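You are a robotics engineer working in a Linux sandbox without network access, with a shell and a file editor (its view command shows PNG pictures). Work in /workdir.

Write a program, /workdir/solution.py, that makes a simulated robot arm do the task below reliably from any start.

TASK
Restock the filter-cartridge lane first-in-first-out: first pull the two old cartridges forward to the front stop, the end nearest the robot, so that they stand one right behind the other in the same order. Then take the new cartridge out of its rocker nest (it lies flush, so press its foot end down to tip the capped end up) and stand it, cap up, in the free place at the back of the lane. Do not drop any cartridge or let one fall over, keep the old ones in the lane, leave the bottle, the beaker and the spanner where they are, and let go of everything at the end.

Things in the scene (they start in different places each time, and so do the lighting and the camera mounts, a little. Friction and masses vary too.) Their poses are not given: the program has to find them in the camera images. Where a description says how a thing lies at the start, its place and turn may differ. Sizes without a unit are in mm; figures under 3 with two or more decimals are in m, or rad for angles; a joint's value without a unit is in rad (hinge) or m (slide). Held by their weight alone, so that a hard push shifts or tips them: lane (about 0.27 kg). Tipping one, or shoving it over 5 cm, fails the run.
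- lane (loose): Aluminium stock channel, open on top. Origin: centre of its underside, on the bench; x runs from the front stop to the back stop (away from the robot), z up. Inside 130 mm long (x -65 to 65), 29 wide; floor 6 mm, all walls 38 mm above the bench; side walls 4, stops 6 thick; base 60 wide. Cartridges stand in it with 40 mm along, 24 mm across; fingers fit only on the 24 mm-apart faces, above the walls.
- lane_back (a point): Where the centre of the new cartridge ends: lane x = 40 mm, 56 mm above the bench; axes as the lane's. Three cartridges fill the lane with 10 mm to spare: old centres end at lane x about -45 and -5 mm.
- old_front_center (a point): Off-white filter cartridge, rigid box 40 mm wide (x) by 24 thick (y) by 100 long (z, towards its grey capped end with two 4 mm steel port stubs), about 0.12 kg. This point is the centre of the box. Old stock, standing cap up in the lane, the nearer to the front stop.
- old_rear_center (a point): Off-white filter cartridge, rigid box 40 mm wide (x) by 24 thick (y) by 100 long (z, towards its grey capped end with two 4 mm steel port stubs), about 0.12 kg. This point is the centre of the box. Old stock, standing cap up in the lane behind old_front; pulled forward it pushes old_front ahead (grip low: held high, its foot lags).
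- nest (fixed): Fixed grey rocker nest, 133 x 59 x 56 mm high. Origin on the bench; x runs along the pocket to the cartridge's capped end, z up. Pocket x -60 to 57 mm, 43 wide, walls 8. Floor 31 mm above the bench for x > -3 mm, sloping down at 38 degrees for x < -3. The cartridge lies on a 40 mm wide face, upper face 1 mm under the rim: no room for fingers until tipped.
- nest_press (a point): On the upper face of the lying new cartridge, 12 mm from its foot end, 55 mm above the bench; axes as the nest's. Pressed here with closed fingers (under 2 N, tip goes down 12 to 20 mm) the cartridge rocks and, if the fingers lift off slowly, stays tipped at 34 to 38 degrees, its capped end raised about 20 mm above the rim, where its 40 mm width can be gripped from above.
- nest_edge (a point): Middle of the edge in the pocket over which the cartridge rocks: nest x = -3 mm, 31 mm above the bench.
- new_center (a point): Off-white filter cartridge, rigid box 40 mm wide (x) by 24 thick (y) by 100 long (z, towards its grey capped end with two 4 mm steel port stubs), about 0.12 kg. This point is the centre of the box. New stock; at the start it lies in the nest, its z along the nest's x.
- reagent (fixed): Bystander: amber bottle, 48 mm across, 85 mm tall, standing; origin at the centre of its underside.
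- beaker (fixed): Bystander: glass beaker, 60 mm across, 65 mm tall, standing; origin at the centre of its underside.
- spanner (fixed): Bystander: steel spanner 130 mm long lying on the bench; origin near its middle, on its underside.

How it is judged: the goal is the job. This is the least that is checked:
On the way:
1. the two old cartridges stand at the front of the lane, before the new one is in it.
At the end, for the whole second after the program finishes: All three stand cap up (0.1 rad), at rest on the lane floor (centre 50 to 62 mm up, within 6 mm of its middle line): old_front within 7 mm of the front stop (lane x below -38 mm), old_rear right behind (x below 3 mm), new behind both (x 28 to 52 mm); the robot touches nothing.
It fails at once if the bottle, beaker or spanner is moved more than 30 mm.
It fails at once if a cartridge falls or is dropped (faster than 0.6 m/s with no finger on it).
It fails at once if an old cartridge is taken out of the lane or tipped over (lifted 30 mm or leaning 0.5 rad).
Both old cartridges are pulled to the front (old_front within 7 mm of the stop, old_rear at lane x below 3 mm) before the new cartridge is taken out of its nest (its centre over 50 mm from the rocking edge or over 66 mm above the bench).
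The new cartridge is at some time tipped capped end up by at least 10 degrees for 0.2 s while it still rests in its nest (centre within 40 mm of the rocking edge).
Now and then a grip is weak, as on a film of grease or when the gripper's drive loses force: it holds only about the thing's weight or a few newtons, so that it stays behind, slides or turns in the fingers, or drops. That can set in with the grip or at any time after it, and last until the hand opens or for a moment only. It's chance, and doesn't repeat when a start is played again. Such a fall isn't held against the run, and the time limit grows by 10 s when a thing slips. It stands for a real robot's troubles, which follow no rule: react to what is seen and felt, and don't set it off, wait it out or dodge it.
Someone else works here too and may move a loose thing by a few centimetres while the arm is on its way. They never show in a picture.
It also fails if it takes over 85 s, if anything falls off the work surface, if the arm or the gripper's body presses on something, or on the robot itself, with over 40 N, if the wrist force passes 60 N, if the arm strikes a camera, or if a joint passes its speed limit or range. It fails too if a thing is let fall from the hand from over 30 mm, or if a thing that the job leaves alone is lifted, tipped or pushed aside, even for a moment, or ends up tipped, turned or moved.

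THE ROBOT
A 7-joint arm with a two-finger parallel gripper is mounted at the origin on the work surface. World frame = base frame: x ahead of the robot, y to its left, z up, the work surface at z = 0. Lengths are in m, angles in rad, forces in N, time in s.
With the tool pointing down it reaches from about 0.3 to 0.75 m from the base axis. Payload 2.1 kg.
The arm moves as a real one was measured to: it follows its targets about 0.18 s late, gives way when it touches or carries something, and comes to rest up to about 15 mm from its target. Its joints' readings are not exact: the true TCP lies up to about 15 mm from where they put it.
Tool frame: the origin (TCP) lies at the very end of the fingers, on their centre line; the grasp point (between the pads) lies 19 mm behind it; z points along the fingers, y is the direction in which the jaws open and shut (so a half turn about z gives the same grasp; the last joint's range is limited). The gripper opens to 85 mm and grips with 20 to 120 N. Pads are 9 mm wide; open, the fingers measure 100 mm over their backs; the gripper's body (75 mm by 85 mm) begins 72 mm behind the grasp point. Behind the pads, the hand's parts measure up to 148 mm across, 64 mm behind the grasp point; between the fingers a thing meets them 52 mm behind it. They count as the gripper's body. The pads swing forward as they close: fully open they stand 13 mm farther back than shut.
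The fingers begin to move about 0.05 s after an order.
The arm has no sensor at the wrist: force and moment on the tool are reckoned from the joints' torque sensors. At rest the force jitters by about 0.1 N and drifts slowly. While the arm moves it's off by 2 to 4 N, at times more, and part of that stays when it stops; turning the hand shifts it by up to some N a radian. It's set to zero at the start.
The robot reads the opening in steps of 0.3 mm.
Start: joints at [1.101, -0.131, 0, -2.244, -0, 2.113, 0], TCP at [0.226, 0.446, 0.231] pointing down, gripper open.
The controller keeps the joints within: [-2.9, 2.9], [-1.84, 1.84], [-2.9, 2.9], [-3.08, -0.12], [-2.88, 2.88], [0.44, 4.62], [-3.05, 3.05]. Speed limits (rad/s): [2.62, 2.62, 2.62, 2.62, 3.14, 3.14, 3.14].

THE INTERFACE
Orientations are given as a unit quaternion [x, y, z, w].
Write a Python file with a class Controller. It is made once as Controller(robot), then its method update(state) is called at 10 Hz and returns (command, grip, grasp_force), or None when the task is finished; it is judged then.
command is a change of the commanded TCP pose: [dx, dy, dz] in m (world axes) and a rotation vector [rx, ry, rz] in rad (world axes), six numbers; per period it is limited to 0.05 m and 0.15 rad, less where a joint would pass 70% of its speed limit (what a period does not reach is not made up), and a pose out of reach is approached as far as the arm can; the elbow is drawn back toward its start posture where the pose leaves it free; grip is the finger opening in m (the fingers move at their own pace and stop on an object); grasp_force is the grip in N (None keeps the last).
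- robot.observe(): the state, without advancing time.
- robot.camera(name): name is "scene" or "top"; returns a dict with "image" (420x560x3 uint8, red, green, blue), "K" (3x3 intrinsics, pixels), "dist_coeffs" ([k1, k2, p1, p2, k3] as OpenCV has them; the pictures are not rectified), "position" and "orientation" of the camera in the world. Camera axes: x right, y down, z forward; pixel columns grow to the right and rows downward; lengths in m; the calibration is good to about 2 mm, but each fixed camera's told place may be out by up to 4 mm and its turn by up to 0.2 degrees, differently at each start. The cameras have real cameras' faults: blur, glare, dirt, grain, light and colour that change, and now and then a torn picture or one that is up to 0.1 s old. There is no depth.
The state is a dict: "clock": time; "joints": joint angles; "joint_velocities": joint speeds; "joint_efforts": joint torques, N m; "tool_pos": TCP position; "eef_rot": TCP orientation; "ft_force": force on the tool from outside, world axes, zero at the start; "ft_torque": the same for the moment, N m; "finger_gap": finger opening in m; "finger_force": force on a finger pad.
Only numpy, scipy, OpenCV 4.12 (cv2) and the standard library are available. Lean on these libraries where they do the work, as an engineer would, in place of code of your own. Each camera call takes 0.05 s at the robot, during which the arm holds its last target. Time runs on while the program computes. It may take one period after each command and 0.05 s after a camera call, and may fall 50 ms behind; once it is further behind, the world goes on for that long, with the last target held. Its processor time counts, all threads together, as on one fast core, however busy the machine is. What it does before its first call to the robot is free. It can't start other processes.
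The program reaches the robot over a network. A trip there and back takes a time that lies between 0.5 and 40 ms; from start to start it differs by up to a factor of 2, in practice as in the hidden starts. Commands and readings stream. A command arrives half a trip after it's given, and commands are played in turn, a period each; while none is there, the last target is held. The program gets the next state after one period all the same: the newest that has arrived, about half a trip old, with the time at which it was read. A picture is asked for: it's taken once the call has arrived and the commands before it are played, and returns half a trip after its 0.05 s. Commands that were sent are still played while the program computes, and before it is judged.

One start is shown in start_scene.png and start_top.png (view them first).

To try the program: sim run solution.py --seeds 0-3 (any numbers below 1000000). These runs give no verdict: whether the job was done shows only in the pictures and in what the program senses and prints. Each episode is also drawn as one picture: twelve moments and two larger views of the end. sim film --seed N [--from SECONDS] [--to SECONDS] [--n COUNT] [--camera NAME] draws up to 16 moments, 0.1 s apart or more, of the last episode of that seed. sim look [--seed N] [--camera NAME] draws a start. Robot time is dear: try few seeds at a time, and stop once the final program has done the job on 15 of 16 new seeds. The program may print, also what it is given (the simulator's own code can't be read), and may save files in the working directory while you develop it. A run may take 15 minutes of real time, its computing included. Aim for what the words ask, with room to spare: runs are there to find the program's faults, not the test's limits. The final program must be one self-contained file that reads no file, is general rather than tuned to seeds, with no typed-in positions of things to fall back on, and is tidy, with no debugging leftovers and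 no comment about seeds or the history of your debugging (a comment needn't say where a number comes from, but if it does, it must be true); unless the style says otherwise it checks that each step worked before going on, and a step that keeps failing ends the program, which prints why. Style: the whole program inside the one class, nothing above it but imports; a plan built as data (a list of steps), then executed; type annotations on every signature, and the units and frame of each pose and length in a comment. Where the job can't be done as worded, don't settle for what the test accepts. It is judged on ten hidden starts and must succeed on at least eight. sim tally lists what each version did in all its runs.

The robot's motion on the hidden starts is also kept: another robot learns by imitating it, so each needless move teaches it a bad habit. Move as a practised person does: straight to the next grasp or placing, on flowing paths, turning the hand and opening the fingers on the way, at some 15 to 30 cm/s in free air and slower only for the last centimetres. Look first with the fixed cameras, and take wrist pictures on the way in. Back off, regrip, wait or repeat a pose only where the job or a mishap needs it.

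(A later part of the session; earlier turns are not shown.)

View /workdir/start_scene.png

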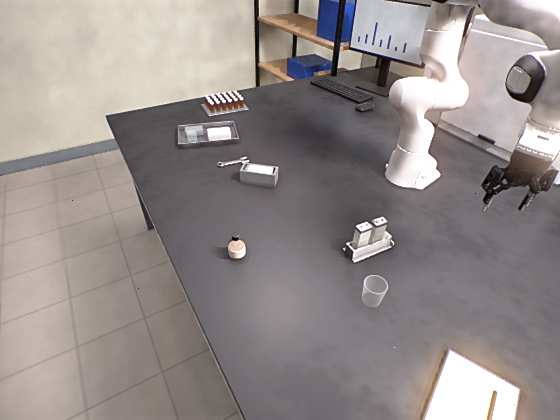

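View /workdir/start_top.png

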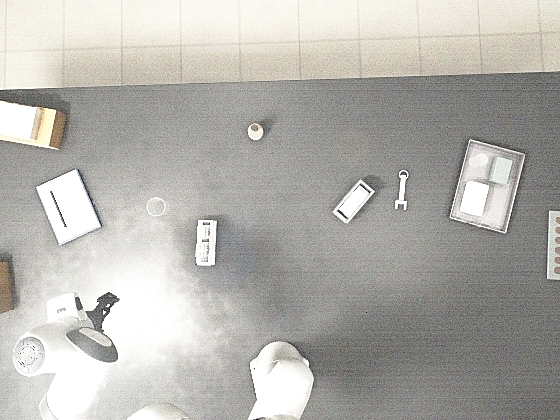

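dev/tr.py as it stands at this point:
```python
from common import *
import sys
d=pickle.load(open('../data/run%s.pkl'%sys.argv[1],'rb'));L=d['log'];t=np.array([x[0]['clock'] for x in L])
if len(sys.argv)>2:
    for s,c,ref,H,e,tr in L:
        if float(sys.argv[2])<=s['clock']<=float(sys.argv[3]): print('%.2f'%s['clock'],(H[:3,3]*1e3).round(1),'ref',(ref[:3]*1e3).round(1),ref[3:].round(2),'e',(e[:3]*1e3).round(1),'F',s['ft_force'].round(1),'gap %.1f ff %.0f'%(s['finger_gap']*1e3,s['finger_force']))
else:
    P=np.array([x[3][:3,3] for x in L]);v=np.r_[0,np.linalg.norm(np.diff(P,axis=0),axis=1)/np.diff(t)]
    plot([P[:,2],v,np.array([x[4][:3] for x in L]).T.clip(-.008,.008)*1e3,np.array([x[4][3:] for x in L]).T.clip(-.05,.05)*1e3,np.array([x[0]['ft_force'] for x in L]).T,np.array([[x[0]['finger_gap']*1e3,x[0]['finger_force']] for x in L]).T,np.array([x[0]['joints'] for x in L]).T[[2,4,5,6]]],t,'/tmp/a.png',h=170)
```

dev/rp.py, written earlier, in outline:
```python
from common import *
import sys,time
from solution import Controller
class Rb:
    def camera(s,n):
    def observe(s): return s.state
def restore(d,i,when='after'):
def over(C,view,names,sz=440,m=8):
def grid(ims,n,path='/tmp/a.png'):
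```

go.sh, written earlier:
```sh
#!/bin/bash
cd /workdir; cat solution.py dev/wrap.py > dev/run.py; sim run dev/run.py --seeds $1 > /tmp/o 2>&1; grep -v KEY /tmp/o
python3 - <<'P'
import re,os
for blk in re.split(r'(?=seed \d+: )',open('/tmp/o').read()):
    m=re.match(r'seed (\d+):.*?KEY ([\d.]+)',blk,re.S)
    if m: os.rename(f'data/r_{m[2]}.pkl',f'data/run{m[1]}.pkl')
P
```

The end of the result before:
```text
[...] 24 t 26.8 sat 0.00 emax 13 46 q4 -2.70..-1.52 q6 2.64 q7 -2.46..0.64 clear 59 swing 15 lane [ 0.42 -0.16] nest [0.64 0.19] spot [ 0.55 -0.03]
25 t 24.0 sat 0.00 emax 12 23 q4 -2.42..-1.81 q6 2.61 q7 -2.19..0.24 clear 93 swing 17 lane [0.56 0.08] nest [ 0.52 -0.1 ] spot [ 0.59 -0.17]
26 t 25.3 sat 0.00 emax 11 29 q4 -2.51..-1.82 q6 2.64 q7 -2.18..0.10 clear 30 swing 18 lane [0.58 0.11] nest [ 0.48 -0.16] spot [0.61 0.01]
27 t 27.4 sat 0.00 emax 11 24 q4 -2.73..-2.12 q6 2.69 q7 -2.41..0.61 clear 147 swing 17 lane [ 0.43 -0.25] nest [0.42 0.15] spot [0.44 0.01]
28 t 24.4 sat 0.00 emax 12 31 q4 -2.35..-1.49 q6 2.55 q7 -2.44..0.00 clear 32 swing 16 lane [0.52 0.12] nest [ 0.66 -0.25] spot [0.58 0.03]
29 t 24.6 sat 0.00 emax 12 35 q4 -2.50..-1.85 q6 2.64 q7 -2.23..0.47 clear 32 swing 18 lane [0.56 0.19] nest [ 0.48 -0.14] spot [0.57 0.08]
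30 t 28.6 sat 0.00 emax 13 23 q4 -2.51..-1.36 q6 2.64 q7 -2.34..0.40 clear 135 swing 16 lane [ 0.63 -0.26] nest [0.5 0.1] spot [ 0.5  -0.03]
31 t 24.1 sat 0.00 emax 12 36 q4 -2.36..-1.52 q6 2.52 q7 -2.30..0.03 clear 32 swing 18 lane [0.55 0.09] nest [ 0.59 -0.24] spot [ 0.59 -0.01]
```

```bash
cd /workdir/dev; export OMP_NUM_THREADS=1 OPENBLAS_NUM_THREADS=1; python3 off.py lying | grep -v restocked | cut -c1-100; ./go.sh 2,4,6,7 | cut -c1-215; python3 tr.py 2
```

View /tmp/a.png

```text
Mishap while trying to stand it on the bench: no floor was felt under the cartridge.
Mishap while trying to stand it on the bench: no floor was felt under the cartridge.
Mishap while trying to stand it on the bench: the hand met something.
Mishap while trying to stand it on the bench: no floor was felt under the cartridge.
Stopped: could not stand it on the bench: no floor was felt under the cartridge.
Mishap while trying to stand it on the bench: the cartridge keeps turning in the fingers.
Mishap while trying to stand it on the bench: the cartridge keeps turning in the fingers.
Mishap while trying to stand it on the bench: the cartridge keeps turning in the fingers.
Mishap while trying to stand it on the bench: the cartridge keeps turning in the fingers.
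Mishap while trying to stand it on the bench: the cartridge keeps turning in the fingers.
0 t 23.4 sat 1.23 emax 46 206 q4 -3.04..-1.58 q6 3.73 q7 -0.00..1.30 clear 121 swing 1000 lane [0.66
1 t 70.0 sat 533.27 emax 25406 70271 q4 -2.88..-0.15 q6 4.63 q7 -3.07..0.55 clear 8 swing 1000 lane 
2 t 21.0 sat 0.00 emax 10 35 q4 -2.81..-1.83 q6 3.33 q7 -1.78..1.22 clear 34 swing 16 lane [0.52 0.2
3 t 22.5 sat 0.00 emax 12 31 q4 -2.74..-1.86 q6 2.69 q7 -2.40..1.24 clear 37 swing 17 lane [0.52 0.2
4 t 17.3 sat 0.00 emax 9 38 q4 -2.64..-1.70 q6 2.64 q7 0.00..2.21 clear 37 swing 17 lane [0.53 0.26]
5 t 18.1 sat 0.00 emax 10 35 q4 -2.26..-1.81 q6 2.50 q7 -2.51..0.25 clear 30 swing 16 lane [0.46 0.2
6 t 17.5 sat 0.00 emax 13 46 q4 -2.72..-1.89 q6 2.56 q7 -0.36..2.44 clear 50 swing 17 lane [ 0.44 -0
7 t 19.2 sat 0.00 emax 9 34 q4 -2.33..-1.84 q6 2.50 q7 -2.51..0.34 clear 30 swing 15 lane [0.52 0.25
8 t 18.5 sat 0.00 emax 11 33 q4 -2.36..-1.78 q6 2.54 q7 -2.57..0.19 clear 20 swing 14 lane [0.5  0.1
9 t 70.0 sat 404.97 emax 31762 63076 q4 -2.87..-0.15 q6 4.63 q7 -3.01..3.07 clear 0 swing 1000 lane 
10 t 17.4 sat 0.00 emax 12 32 q4 -2.68..-1.87 q6 2.69 q7 -0.00..2.25 clear 49 swing 16 lane [0.47 0.
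11 t 20.4 sat 0.06 emax 18 33 q4 -2.96..-2.16 q6 3.07 q7 -1.89..1.22 clear 22 swing 15 lane [ 0.46 -
12 t 19.3 sat 0.00 emax 10 37 q4 -2.27..-1.15 q6 2.39 q7 -2.43..0.41 clear 31 swing 16 lane [0.57 0.
13 t 20.3 sat 0.00 emax 10 32 q4 -2.28..-1.51 q6 2.44 q7 -2.44..0.69 clear 49 swing 17 lane [0.65 0.
14 t 23.8 sat 0.31 emax 17 39 q4 -2.74..-1.72 q6 3.25 q7 -2.36..1.21 clear 53 swing 17 lane [ 0.44 -
15 t 19.3 sat 0.00 emax 10 34 q4 -2.38..-1.76 q6 2.55 q7 -2.57..0.47 clear 30 swing 15 lane [0.49 0.
16 t 20.3 sat 0.00 emax 10 46 q4 -2.86..-1.77 q6 2.67 q7 -2.11..1.21 clear 35 swing 17 lane [0.58 0.
17 t 17.3 sat 0.00 emax 11 35 q4 -2.91..-2.04 q6 2.89 q7 0.00..2.29 clear 13 swing 13 lane [0.45 0.1
18 t 19.3 sat 0.01 emax 12 47 q4 -2.89..-2.02 q6 3.21 q7 -1.80..1.24 clear 33 swing 17 lane [0.5  0.
19 t 23.0 sat 0.36 emax 33 75 q4 -2.99..-1.90 q6 3.52 q7 -1.43..1.27 clear 22 swing 5 lane [0.52 0.2
20 t 17.7 sat 0.00 emax 10 33 q4 -2.90..-2.00 q6 2.73 q7 -0.01..2.54 clear 0 swing 17 lane [0.52 0.1
21 t 19.1 sat 0.00 emax 10 34 q4 -2.25..-1.67 q6 2.43 q7 -2.43..0.00 clear 79 swing 16 lane [ 0.6  -
22 t 28.5 sat 0.47 emax 42 175 q4 -3.03..-1.64 q6 3.75 q7 0.00..1.58 clear 40 swing 3 lane [0.62 0.1
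23 t 19.4 sat 0.00 emax 10 28 q4 -2.28..-1.42 q6 2.51 q7 -2.56..0.03 clear 55 swing 15 lane [ 0.56 -
24 t 18.4 sat 0.00 emax 8 43 q4 -2.44..-1.04 q6 2.57 q7 -2.53..0.00 clear 41 swing 16 lane [ 0.42 -0
25 t 70.0 sat 374.59 emax 23773 61738 q4 -2.98..-0.16 q6 4.63 q7 -3.04..1.50 clear 23 swing 1000 lan
26 t 17.2 sat 0.00 emax 10 34 q4 -2.93..-1.62 q6 2.79 q7 0.00..2.35 clear 31 swing 17 lane [0.58 0.1
27 t 20.4 sat 0.00 emax 8 30 q4 -2.32..-1.36 q6 2.53 q7 -2.43..0.79 clear 63 swing 17 lane [ 0.43 -0
28 t 18.6 sat 0.00 emax 8 36 q4 -2.30..-1.85 q6 2.50 q7 -2.53..0.00 clear 0 swing 16 lane [0.52 0.12
29 t 20.0 sat 0.00 emax 9 34 q4 -2.27..-1.51 q6 2.42 q7 -2.42..0.74 clear 34 swing 16 lane [0.56 0.1
30 t 20.4 sat 0.00 emax 11 42 q4 -2.37..-1.35 q6 2.55 q7 -2.60..0.00 clear 62 swing 15 lane [ 0.63 -
31 t 19.6 sat 0.00 emax 9 38 q4 -2.32..-1.86 q6 2.46 q7 -2.46..0.68 clear 17 swing 17 lane [0.55 0.0
seed 2: ran (30.36 s, 1.2 s of it while the program computed)
  peaks (forces smoothed over 0.04 s; joint_speed as a share of its limit): {'wrist_N': 6.29, 'joint_speed': 0.62}
  printed:
    0.0 STEP find the lane and the nest
    0.1   look ['hand', 'lane', 'nest'] hand [-5.5, -0.2, -4.4] dlane [564.7, -92.9] old [-14.0, -0.4] [40.2, 0.1] new nest [-0.6, -0.3, 43.0] d [-0.6, -0.3, 43.0, 1209.2, 1209.2, 1209.2] up 1.57
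    0.1 STEP pull the old cartridges to the front
    4.9   look ['hand', 'lane'] hand [-5.1, 10.8, -4.6] dlane [-4.1, -2.2] old [-13.9, -0.5] [40.2, -0.0] new nest [-0.6, -0.3, 43.0] d [-0.0, -0.0, 0.0, 0.0, 0.0, 0.0] up 1.57
    8.2   search ('front', 'rear') 0.67
    8.2   look ['hand', 'lane'] hand [-5.9, 9.8, -3.8] dlane [0.1, 0.5] old [-46.1, -0.4] [-5.8, 0.1] new nest [-0.6, -0.3, 43.0] d [-0.0, -0.0, 0.0, 0.0, 0.0, 0.0] up 1.57
    8.2 STEP tip the new cartridge up
    12.6   look ['hand', 'nest'] hand [-10.2, 8.3, -4.2] dlane [0.4, 0.5] old [-46.1, -0.4] [-5.8, 0.1] new nest [-9.3, 0.2, 41.2] d [-1.7, 0.2, -1.3, -0.0, -11.6, 0.0] up 0.93
    12.6 STEP stand it on the bench
    14.0   took gap 36.3 F 81
    18.4   look ['hand'] hand [-5.3, 7.4, 0.5] dlane [0.4, 0.5] old [-46.1, -0.4] [-5.9, 0.1] new hand [-24.1, -0.0, 20.9] d [-0.2, -0.0, -0.4, 2.3, -8.3, 2.4] up 0.01
    19.6   touch [ 0.3  1.1 -0. ]
    20.0 STEP set it into the back of the lane
    22.4   look ['hand', 'new'] hand [-9.0, 5.7, -2.5] dlane [-0.0, -0.2] old [-46.1, -0.4] [-5.9, 0.1] new None [478.9, 162.7, 49.5] d [-1.4, 1.4, -0.5, -3.6, 3.4, 12.3] up 0.00
    23.1   took gap 22.3 F 78
    26.0   look ['hand', 'lane'] hand [-4.1, 11.4, -3.8] dlane [-0.1, -0.0] old [-46.3, -0.6] [-6.0, 0.0] new hand [-0.9, 0.0, 8.6] d [-0.0, 0.0, -0.0, -0.9, 4.9, 1.3] up 0.00
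    27.9   touch [ 0.1 -0.4 -0.1]
    29.0   look ['hand', 'lane'] hand [-4.7, 11.7, -3.9] dlane [0.3, 0.1] old [-46.3, -0.7] [-6.1, -0.1] new lane [40.3, -0.1, 56.9] d [0.5, -0.1, 0.9, -4.7, 2.6, -49.9] up 0.01
    The lane is restocked.
seed 4: ran (31.52 s, 1.42 s of it while the program computed)
  peaks (forces smoothed over 0.04 s; joint_speed as a share of its limit): {'wrist_N': 7.18, 'joint_speed': 0.48}
  printed:
    0.0 STEP find the lane and the nest
    0.1   look ['hand', 'lane', 'nest'] hand [-8.9, -0.5, -4.2] dlane [627.3, -174.5] old [-10.3, 1.0] [40.6, 0.8] new nest [0.6, -0.6, 43.0] d [0.6, -0.6, 43.0, 1209.2, 1209.2, 1209.2] up 1.57
    0.1 STEP pull the old cartridges to the front
    5.2   look ['hand', 'lane'] hand [-2.5, 10.8, -5.1] dlane [-0.4, -1.4] old [-10.1, 1.3] [40.7, 1.0] new nest [0.6, -0.6, 43.0] d [-0.0, -0.0, 0.0, 0.0, 0.0, 0.0] up 1.57
    8.5   search ('front', 'rear') 0.50
    8.5   look ['hand', 'lane'] hand [-3.5, 9.9, -4.7] dlane [-0.7, -2.1] old [-44.2, 1.1] [-3.0, 0.3] new nest [0.5, -0.6, 43.0] d [-0.0, -0.0, 0.0, 0.0, 0.0, 0.0] up 1.57
    8.5 STEP tip the new cartridge up
    13.9   look ['hand', 'nest'] hand [-9.2, 7.9, -3.1] dlane [0.0, 0.1] old [-44.2, 1.1] [-3.0, 0.3] new nest [-9.6, 0.3, 40.3] d [-2.0, 0.3, -2.2, 0.0, 22.0, -0.0] up 0.96
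    13.9 STEP stand it on the bench
    15.1   took gap 36.3 F 81
    19.6   look ['hand'] hand [-3.8, 9.6, -0.3] dlane [0.4, 0.3] old [-44.2, 1.1] [-3.0, 0.3] new hand [-23.2, 0.0, 27.8] d [-3.0, 0.0, 0.9, -0.8, -34.1, -0.1] up 0.03
    20.6   touch [-0.6  0.3 -0.9]
    21.0 STEP set it into the back of the lane
    23.4   search ('new',) 0.46
    23.4   look ['hand', 'new'] hand [-7.7, 8.0, -4.8] dlane [-0.1, -0.4] old [-44.2, 1.1] [-3.0, 0.3] new None [610.2, 82.6, 49.4] d [0.9, 2.3, -0.6, -1.2, 0.8, 1.0] up 0.00
    24.1   took gap 22.3 F 78
    26.9   search ('new',) 0.44
    26.9   look ['hand', 'lane'] hand [-2.7, 11.1, -5.6] dlane [-0.4, -0.5] old [-44.1, 1.5] [-3.0, 0.9] new hand [0.8, -0.0, 9.6] d [-0.5, -0.0, 0.8, -0.0, -1.6, 0.0] up 0.01
    29.1   touch [ 0.4  0.  -1.4]
    30.2   look ['hand', 'lane'] hand [-2.7, 11.0, -5.5] dlane [-0.2, -0.1] old [-44.0, 1.9] [-3.0, 1.4] new lane [42.3, 0.0, 55.5] d [0.9, 0.0, -0.5, 17.4, 5.9, -0.9] up 0.02
    The lane is restocked.
seed 6: ran (29.92 s, 1.49 s of it while the program computed)
  peaks (forces smoothed over 0.04 s; joint_speed as a share of its limit): {'wrist_N': 5.15, 'joint_speed': 0.56}
  printed:
    0.0 STEP find the lane and the nest
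    0.1   look ['hand', 'lane', 'nest'] hand [-8.1, -1.1, -4.8] dlane [639.9, -84.5] old [-9.8, 1.6] [35.8, 0.5] new nest [-1.0, -0.0, 43.0] d [-1.0, -0.0, 43.0, 1209.2, 1209.2, 1209.2] up 1.57
    0.1 STEP pull the old cartridges to the front
    4.7   look ['hand', 'lane'] hand [-3.2, 9.2, -6.1] dlane [-0.0, 0.2] old [-9.5, 1.9] [35.6, 0.4] new nest [-1.0, -0.0, 43.0] d [-0.0, 0.0, 0.0, 0.0, 0.0, 0.0] up 1.57
    7.9   search ('front', 'rear') 0.37
    7.9   look ['hand', 'lane'] hand [-3.9, 8.9, -5.9] dlane [-0.1, -0.2] old [-45.8, 1.2] [-5.5, 0.2] new nest [-1.0, -0.0, 43.0] d [-0.0, 0.0, 0.0, 0.0, 0.0, 0.0] up 1.57
    7.9 STEP tip the new cartridge up
    13.1   look ['hand', 'nest'] hand [-8.4, 7.6, -2.7] dlane [-0.2, -0.0] old [-45.9, 1.1] [-5.5, 0.1] new nest [-8.5, 0.2, 41.4] d [-0.8, 0.2, -1.1, -0.0, -9.2, 0.0] up 0.93
    13.1 STEP stand it on the bench
    14.4   took gap 36.3 F 81
    18.2   search ('new',) 0.24
    18.2   look ['hand'] hand [-5.4, 8.9, -1.3] dlane [-0.3, -0.5] old [-45.9, 1.1] [-5.5, 0.1] new hand [-17.5, 0.0, 29.0] d [-1.1, 0.0, 1.6, -0.6, -7.4, 0.1] up 0.01
    19.2   touch [-0.4 -0.3  1.1]
    19.6 STEP set it into the back of the lane
    22.0   search ('new',) 0.48
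    22.0   look ['hand', 'new'] hand [-7.2, 5.2, -3.7] dlane [-0.2, -0.0] old [-45.9, 1.1] [-5.5, 0.1] new None [461.4, 130.0, 49.6] d [1.9, 0.3, -0.4, -4.0, 0.2, -1.6] up 0.00
    22.6   took gap 22.3 F 78
    25.3   search ('new',) 0.41
    25.3   look ['hand', 'lane'] hand [-3.1, 10.9, -5.4] dlane [0.3, -0.3] old [-46.2, 1.9] [-5.9, 0.4] new hand [1.9, -0.0, 11.7] d [-0.3, -0.0, 2.3, -0.3, -0.9, 0.1] up 0.01
    27.5   touch [ 0.4  0.8 -1.8]
    28.6   look ['hand', 'lane'] hand [-3.3, 10.5, -5.6] dlane [-0.1, -0.5] old [-46.2, 2.6] [-5.9, 0.8] new lane [39.7, 0.1, 55.0] d [-0.2, 0.1, -1.0, 19.0, 8.8, -10.3] up 0.02
    The lane is restocked.
seed 7: ran (26.32 s, 1.21 s of it while the program computed)
  peaks (forces smoothed over 0.04 s; joint_speed as a share of its limit): {'wrist_N': 5.28, 'joint_speed': 0.55}
  printed:
    0.0 STEP find the lane and the nest
    0.1   look ['hand', 'lane', 'nest'] hand [-8.7, -3.9, -4.6] dlane [404.7, 271.3] old [-16.0, 0.2] [38.7, -0.3] new nest [0.6, -0.3, 43.0] d [0.6, -0.3, 43.0, 1209.2, 1209.2, 1209.2] up 1.57
    0.1 STEP pull the old cartridges to the front
    2.7   look ['hand', 'lane'] hand [-10.3, 1.6, -3.9] dlane [-0.0, -0.3] old [-16.1, 0.4] [38.6, -0.1] new nest [0.6, -0.3, 43.0] d [0.0, -0.0, 0.0, 0.0, 0.0, 0.0] up 1.57
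    5.9   search ('front', 'rear') 0.68
    5.9   look ['hand', 'lane'] hand [-10.6, 0.1, -2.9] dlane [-0.1, -0.2] old [-46.0, 0.1] [-5.2, 0.9] new nest [0.6, -0.3, 43.0] d [-0.0, 0.0, 0.0, 0.0, 0.0, 0.0] up 1.57
    5.9 STEP tip the new cartridge up
    11.1   look ['hand', 'nest'] hand [-7.3, 6.6, -1.5] dlane [-0.3, 0.1] old [-46.0, 0.1] [-5.2, 0.9] new nest [-8.3, 0.1, 41.9] d [-0.6, 0.1, -0.5, -0.0, -5.2, 0.0] up 0.94
    11.1 STEP stand it on the bench
    12.4   took gap 36.5 F 81
    15.8   look ['hand'] hand [-8.1, 6.8, -1.1] dlane [-0.3, 0.8] old [-46.0, 0.1] [-5.2, 0.9] new hand [-20.2, 0.1, 29.9] d [-3.5, 0.1, 2.8, -1.5, -24.9, -0.5] up 0.02
    16.8   touch [-0.6 -0.3 -1.7]
    17.2 STEP set it into the back of the lane
    19.6   look ['hand', 'new'] hand [-10.6, 4.6, -2.0] dlane [-0.5, -0.1] old [-46.0, 0.1] [-5.2, 0.8] new None [481.1, 150.9, 49.2] d [1.7, 1.2, -0.8, -4.4, 2.5, -15.5] up 0.01
    20.2   took gap 22.3 F 78
    22.0   look ['hand', 'lane'] hand [-10.7, 3.7, -2.7] dlane [0.1, 0.4] old [-45.1, 0.8] [-5.4, 0.9] new hand [1.3, -0.0, 10.1] d [-0.6, -0.0, 0.1, 0.1, -5.1, 0.3] up 0.01
    23.9   touch [-0.2 -0.4 -0.9]
    24.9   look ['hand', 'lane'] hand [-10.5, 3.9, -2.4] dlane [0.1, -0.3] old [-44.6, 1.3] [-5.1, 1.3] new lane [39.9, 0.3, 54.6] d [0.3, 0.3, -1.4, 24.8, -2.2, -39.9] up 0.02
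    The lane is restocked.
seed 2 drawn, picture: /workdir/pics/film_27_2.png
seed 4 drawn, picture: /workdir/pics/film_27_4.png
seed 6 drawn, picture: /workdir/pics/film_27_6.png
seed 7 drawn, picture: /workdir/pics/film_27_7.png
4 run
```

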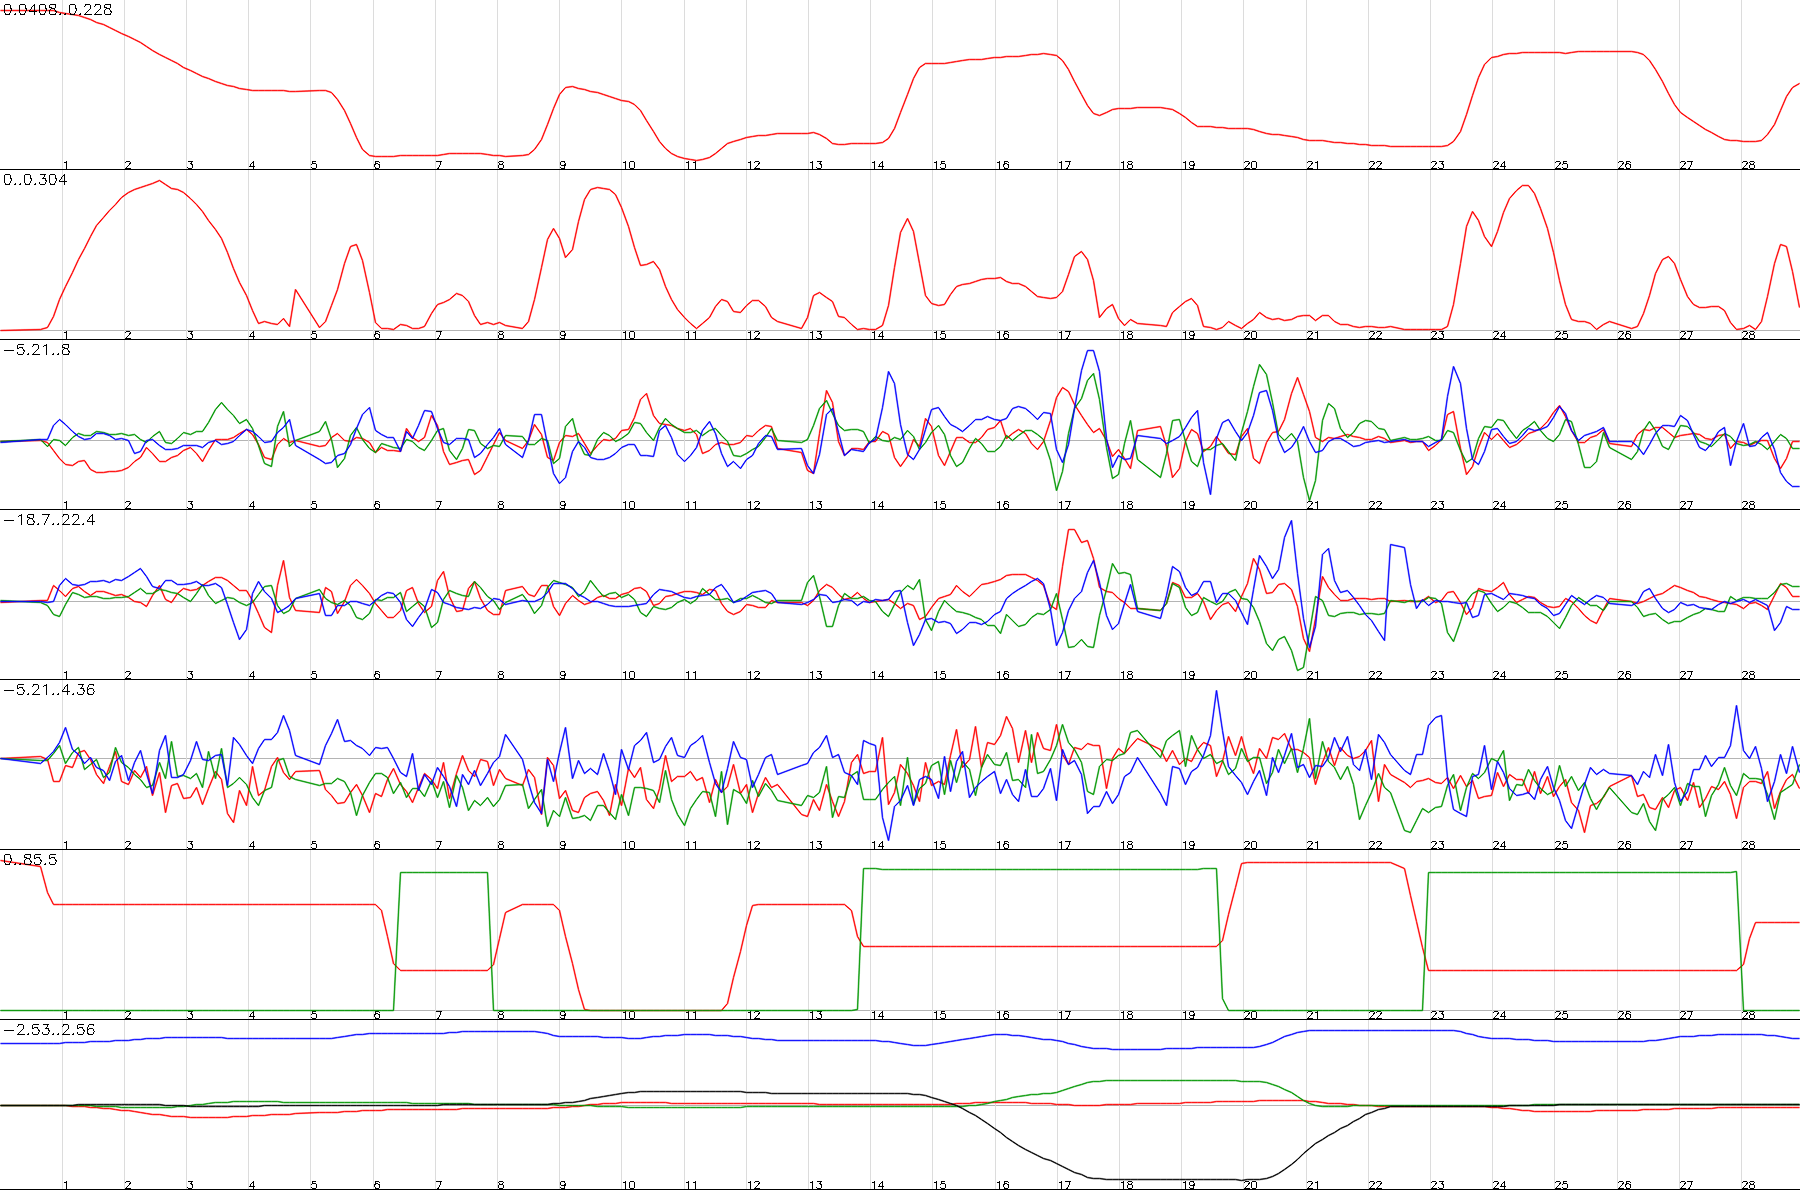

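```bash
cd /workdir/dev; python3 rp.py 6:6:lane,front,rear,new 4:6:lane,front,rear,new 6:4:new 6:4:new:top 6:2:lane,front,rear 6:3:lane,front,rear:top; cat > bias.py <<'E'
from rp import *
# lane pose from one scene picture alone against the two-camera start fit
def test(cls=None):
  out=[]
  for i in range(16):
    d=load(i);r=Rb();r.state=d['state'];r.shots=[(c,s) for c in('top','scene') for s in d[c]];r.n={};C=(cls or Controller)(r);C.state=r.state
    list(C._survey());v=C._pictures(('scene',));L=C.pose['lane'];old=[C.pose[k][1,3] for k in('front','rear')]
    C.cov*=0;C._loosen('lane',(.004,.004,0,0,0,.03))
    for k in('front','rear'):C._loosen(k,(.004,.002,0,0,0,.04))
    for _ in range(2):P=C.cov.copy();C._register(v,[C._family('lane')],5);C.cov=P
    D=np.linalg.inv(L)@C.pose['lane'];out.append(np.r_[C._apply(D,(.04,0,0))[:2]-(.04,0),C._yaw(D),old]*1e3)
  out=np.array(out);print(out.T.round(1));print(out.mean(0),out.std(0))
if __name__=='__main__':
  test()
  class B(Controller):
    def _thing_shapes(s):
        t=super()._thing_shapes();t['lane'][0]['material']='base';return t
  B.SHADES={**B.SHADES,'base':1.}
  test(B)
E
python3 bias.py
```

View /tmp/a.png

```text
[[ -0.1   0.4   0.1  -0.1  -0.4  -0.1  -0.2  -0.2   0.8   0.   -0.2   0.2   0.6   0.   -0.   -1.5]
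 [ -0.1  -0.3   1.   -0.4  -1.9   0.6  -2.   -1.2  -0.1  -0.2   0.2  -0.4  -0.4  -0.   -0.6  -1.3]
 [ -1.6   1.5   3.7  -3.2   4.9   2.6 -13.7  -7.   12.4   6.   -0.4   3.1  10.2  -3.1   6.   -1.8]
 [  0.2   0.1  -0.4   0.7   1.1  -0.5   1.6   0.2   1.    0.8   0.2   0.6   0.8   1.3   0.4  -0.3]
 [  0.3   1.    0.1  -0.3   0.8  -0.3   0.5  -0.3  -0.5   0.    0.6   0.7   0.2   0.2   0.3   1.1]]
[-0.058  -0.4422  1.2181  0.4801  0.2674] [0.4769 0.7837 6.2487 0.5804 0.4752]
[[-0.2  0.5  0.  -0.1  0.1  0.1  0.3  0.3  1.   0.3 -0.1  0.3  0.9  0.3  0.5 -1.1]
 [ 0.4 -0.1  1.   0.2  0.9  0.5  0.7  0.4  0.6  0.6  1.   0.6  0.9  0.6  0.4  0.1]
 [-2.4  3.7  3.2 -3.2 17.8  2.2 -4.2 -1.7 14.6  6.5  1.5 10.8  1.9  2.7  1.4 -4.7]
 [ 0.   0.4 -0.2  0.3  0.5 -0.5  0.6  0.2  0.9 -0.4  0.   0.2  0.5  0.6  0.  -1.1]
 [ 0.1  1.3  0.2 -0.6  0.1 -0.4 -1.  -0.3 -0.8 -1.   0.4  0.2 -0.2 -0.5  0.4  0.4]]
[ 0.1961  0.5637  3.1349  0.1299 -0.0987] [0.4531 0.2966 6.2904 0.486  0.5951]
```

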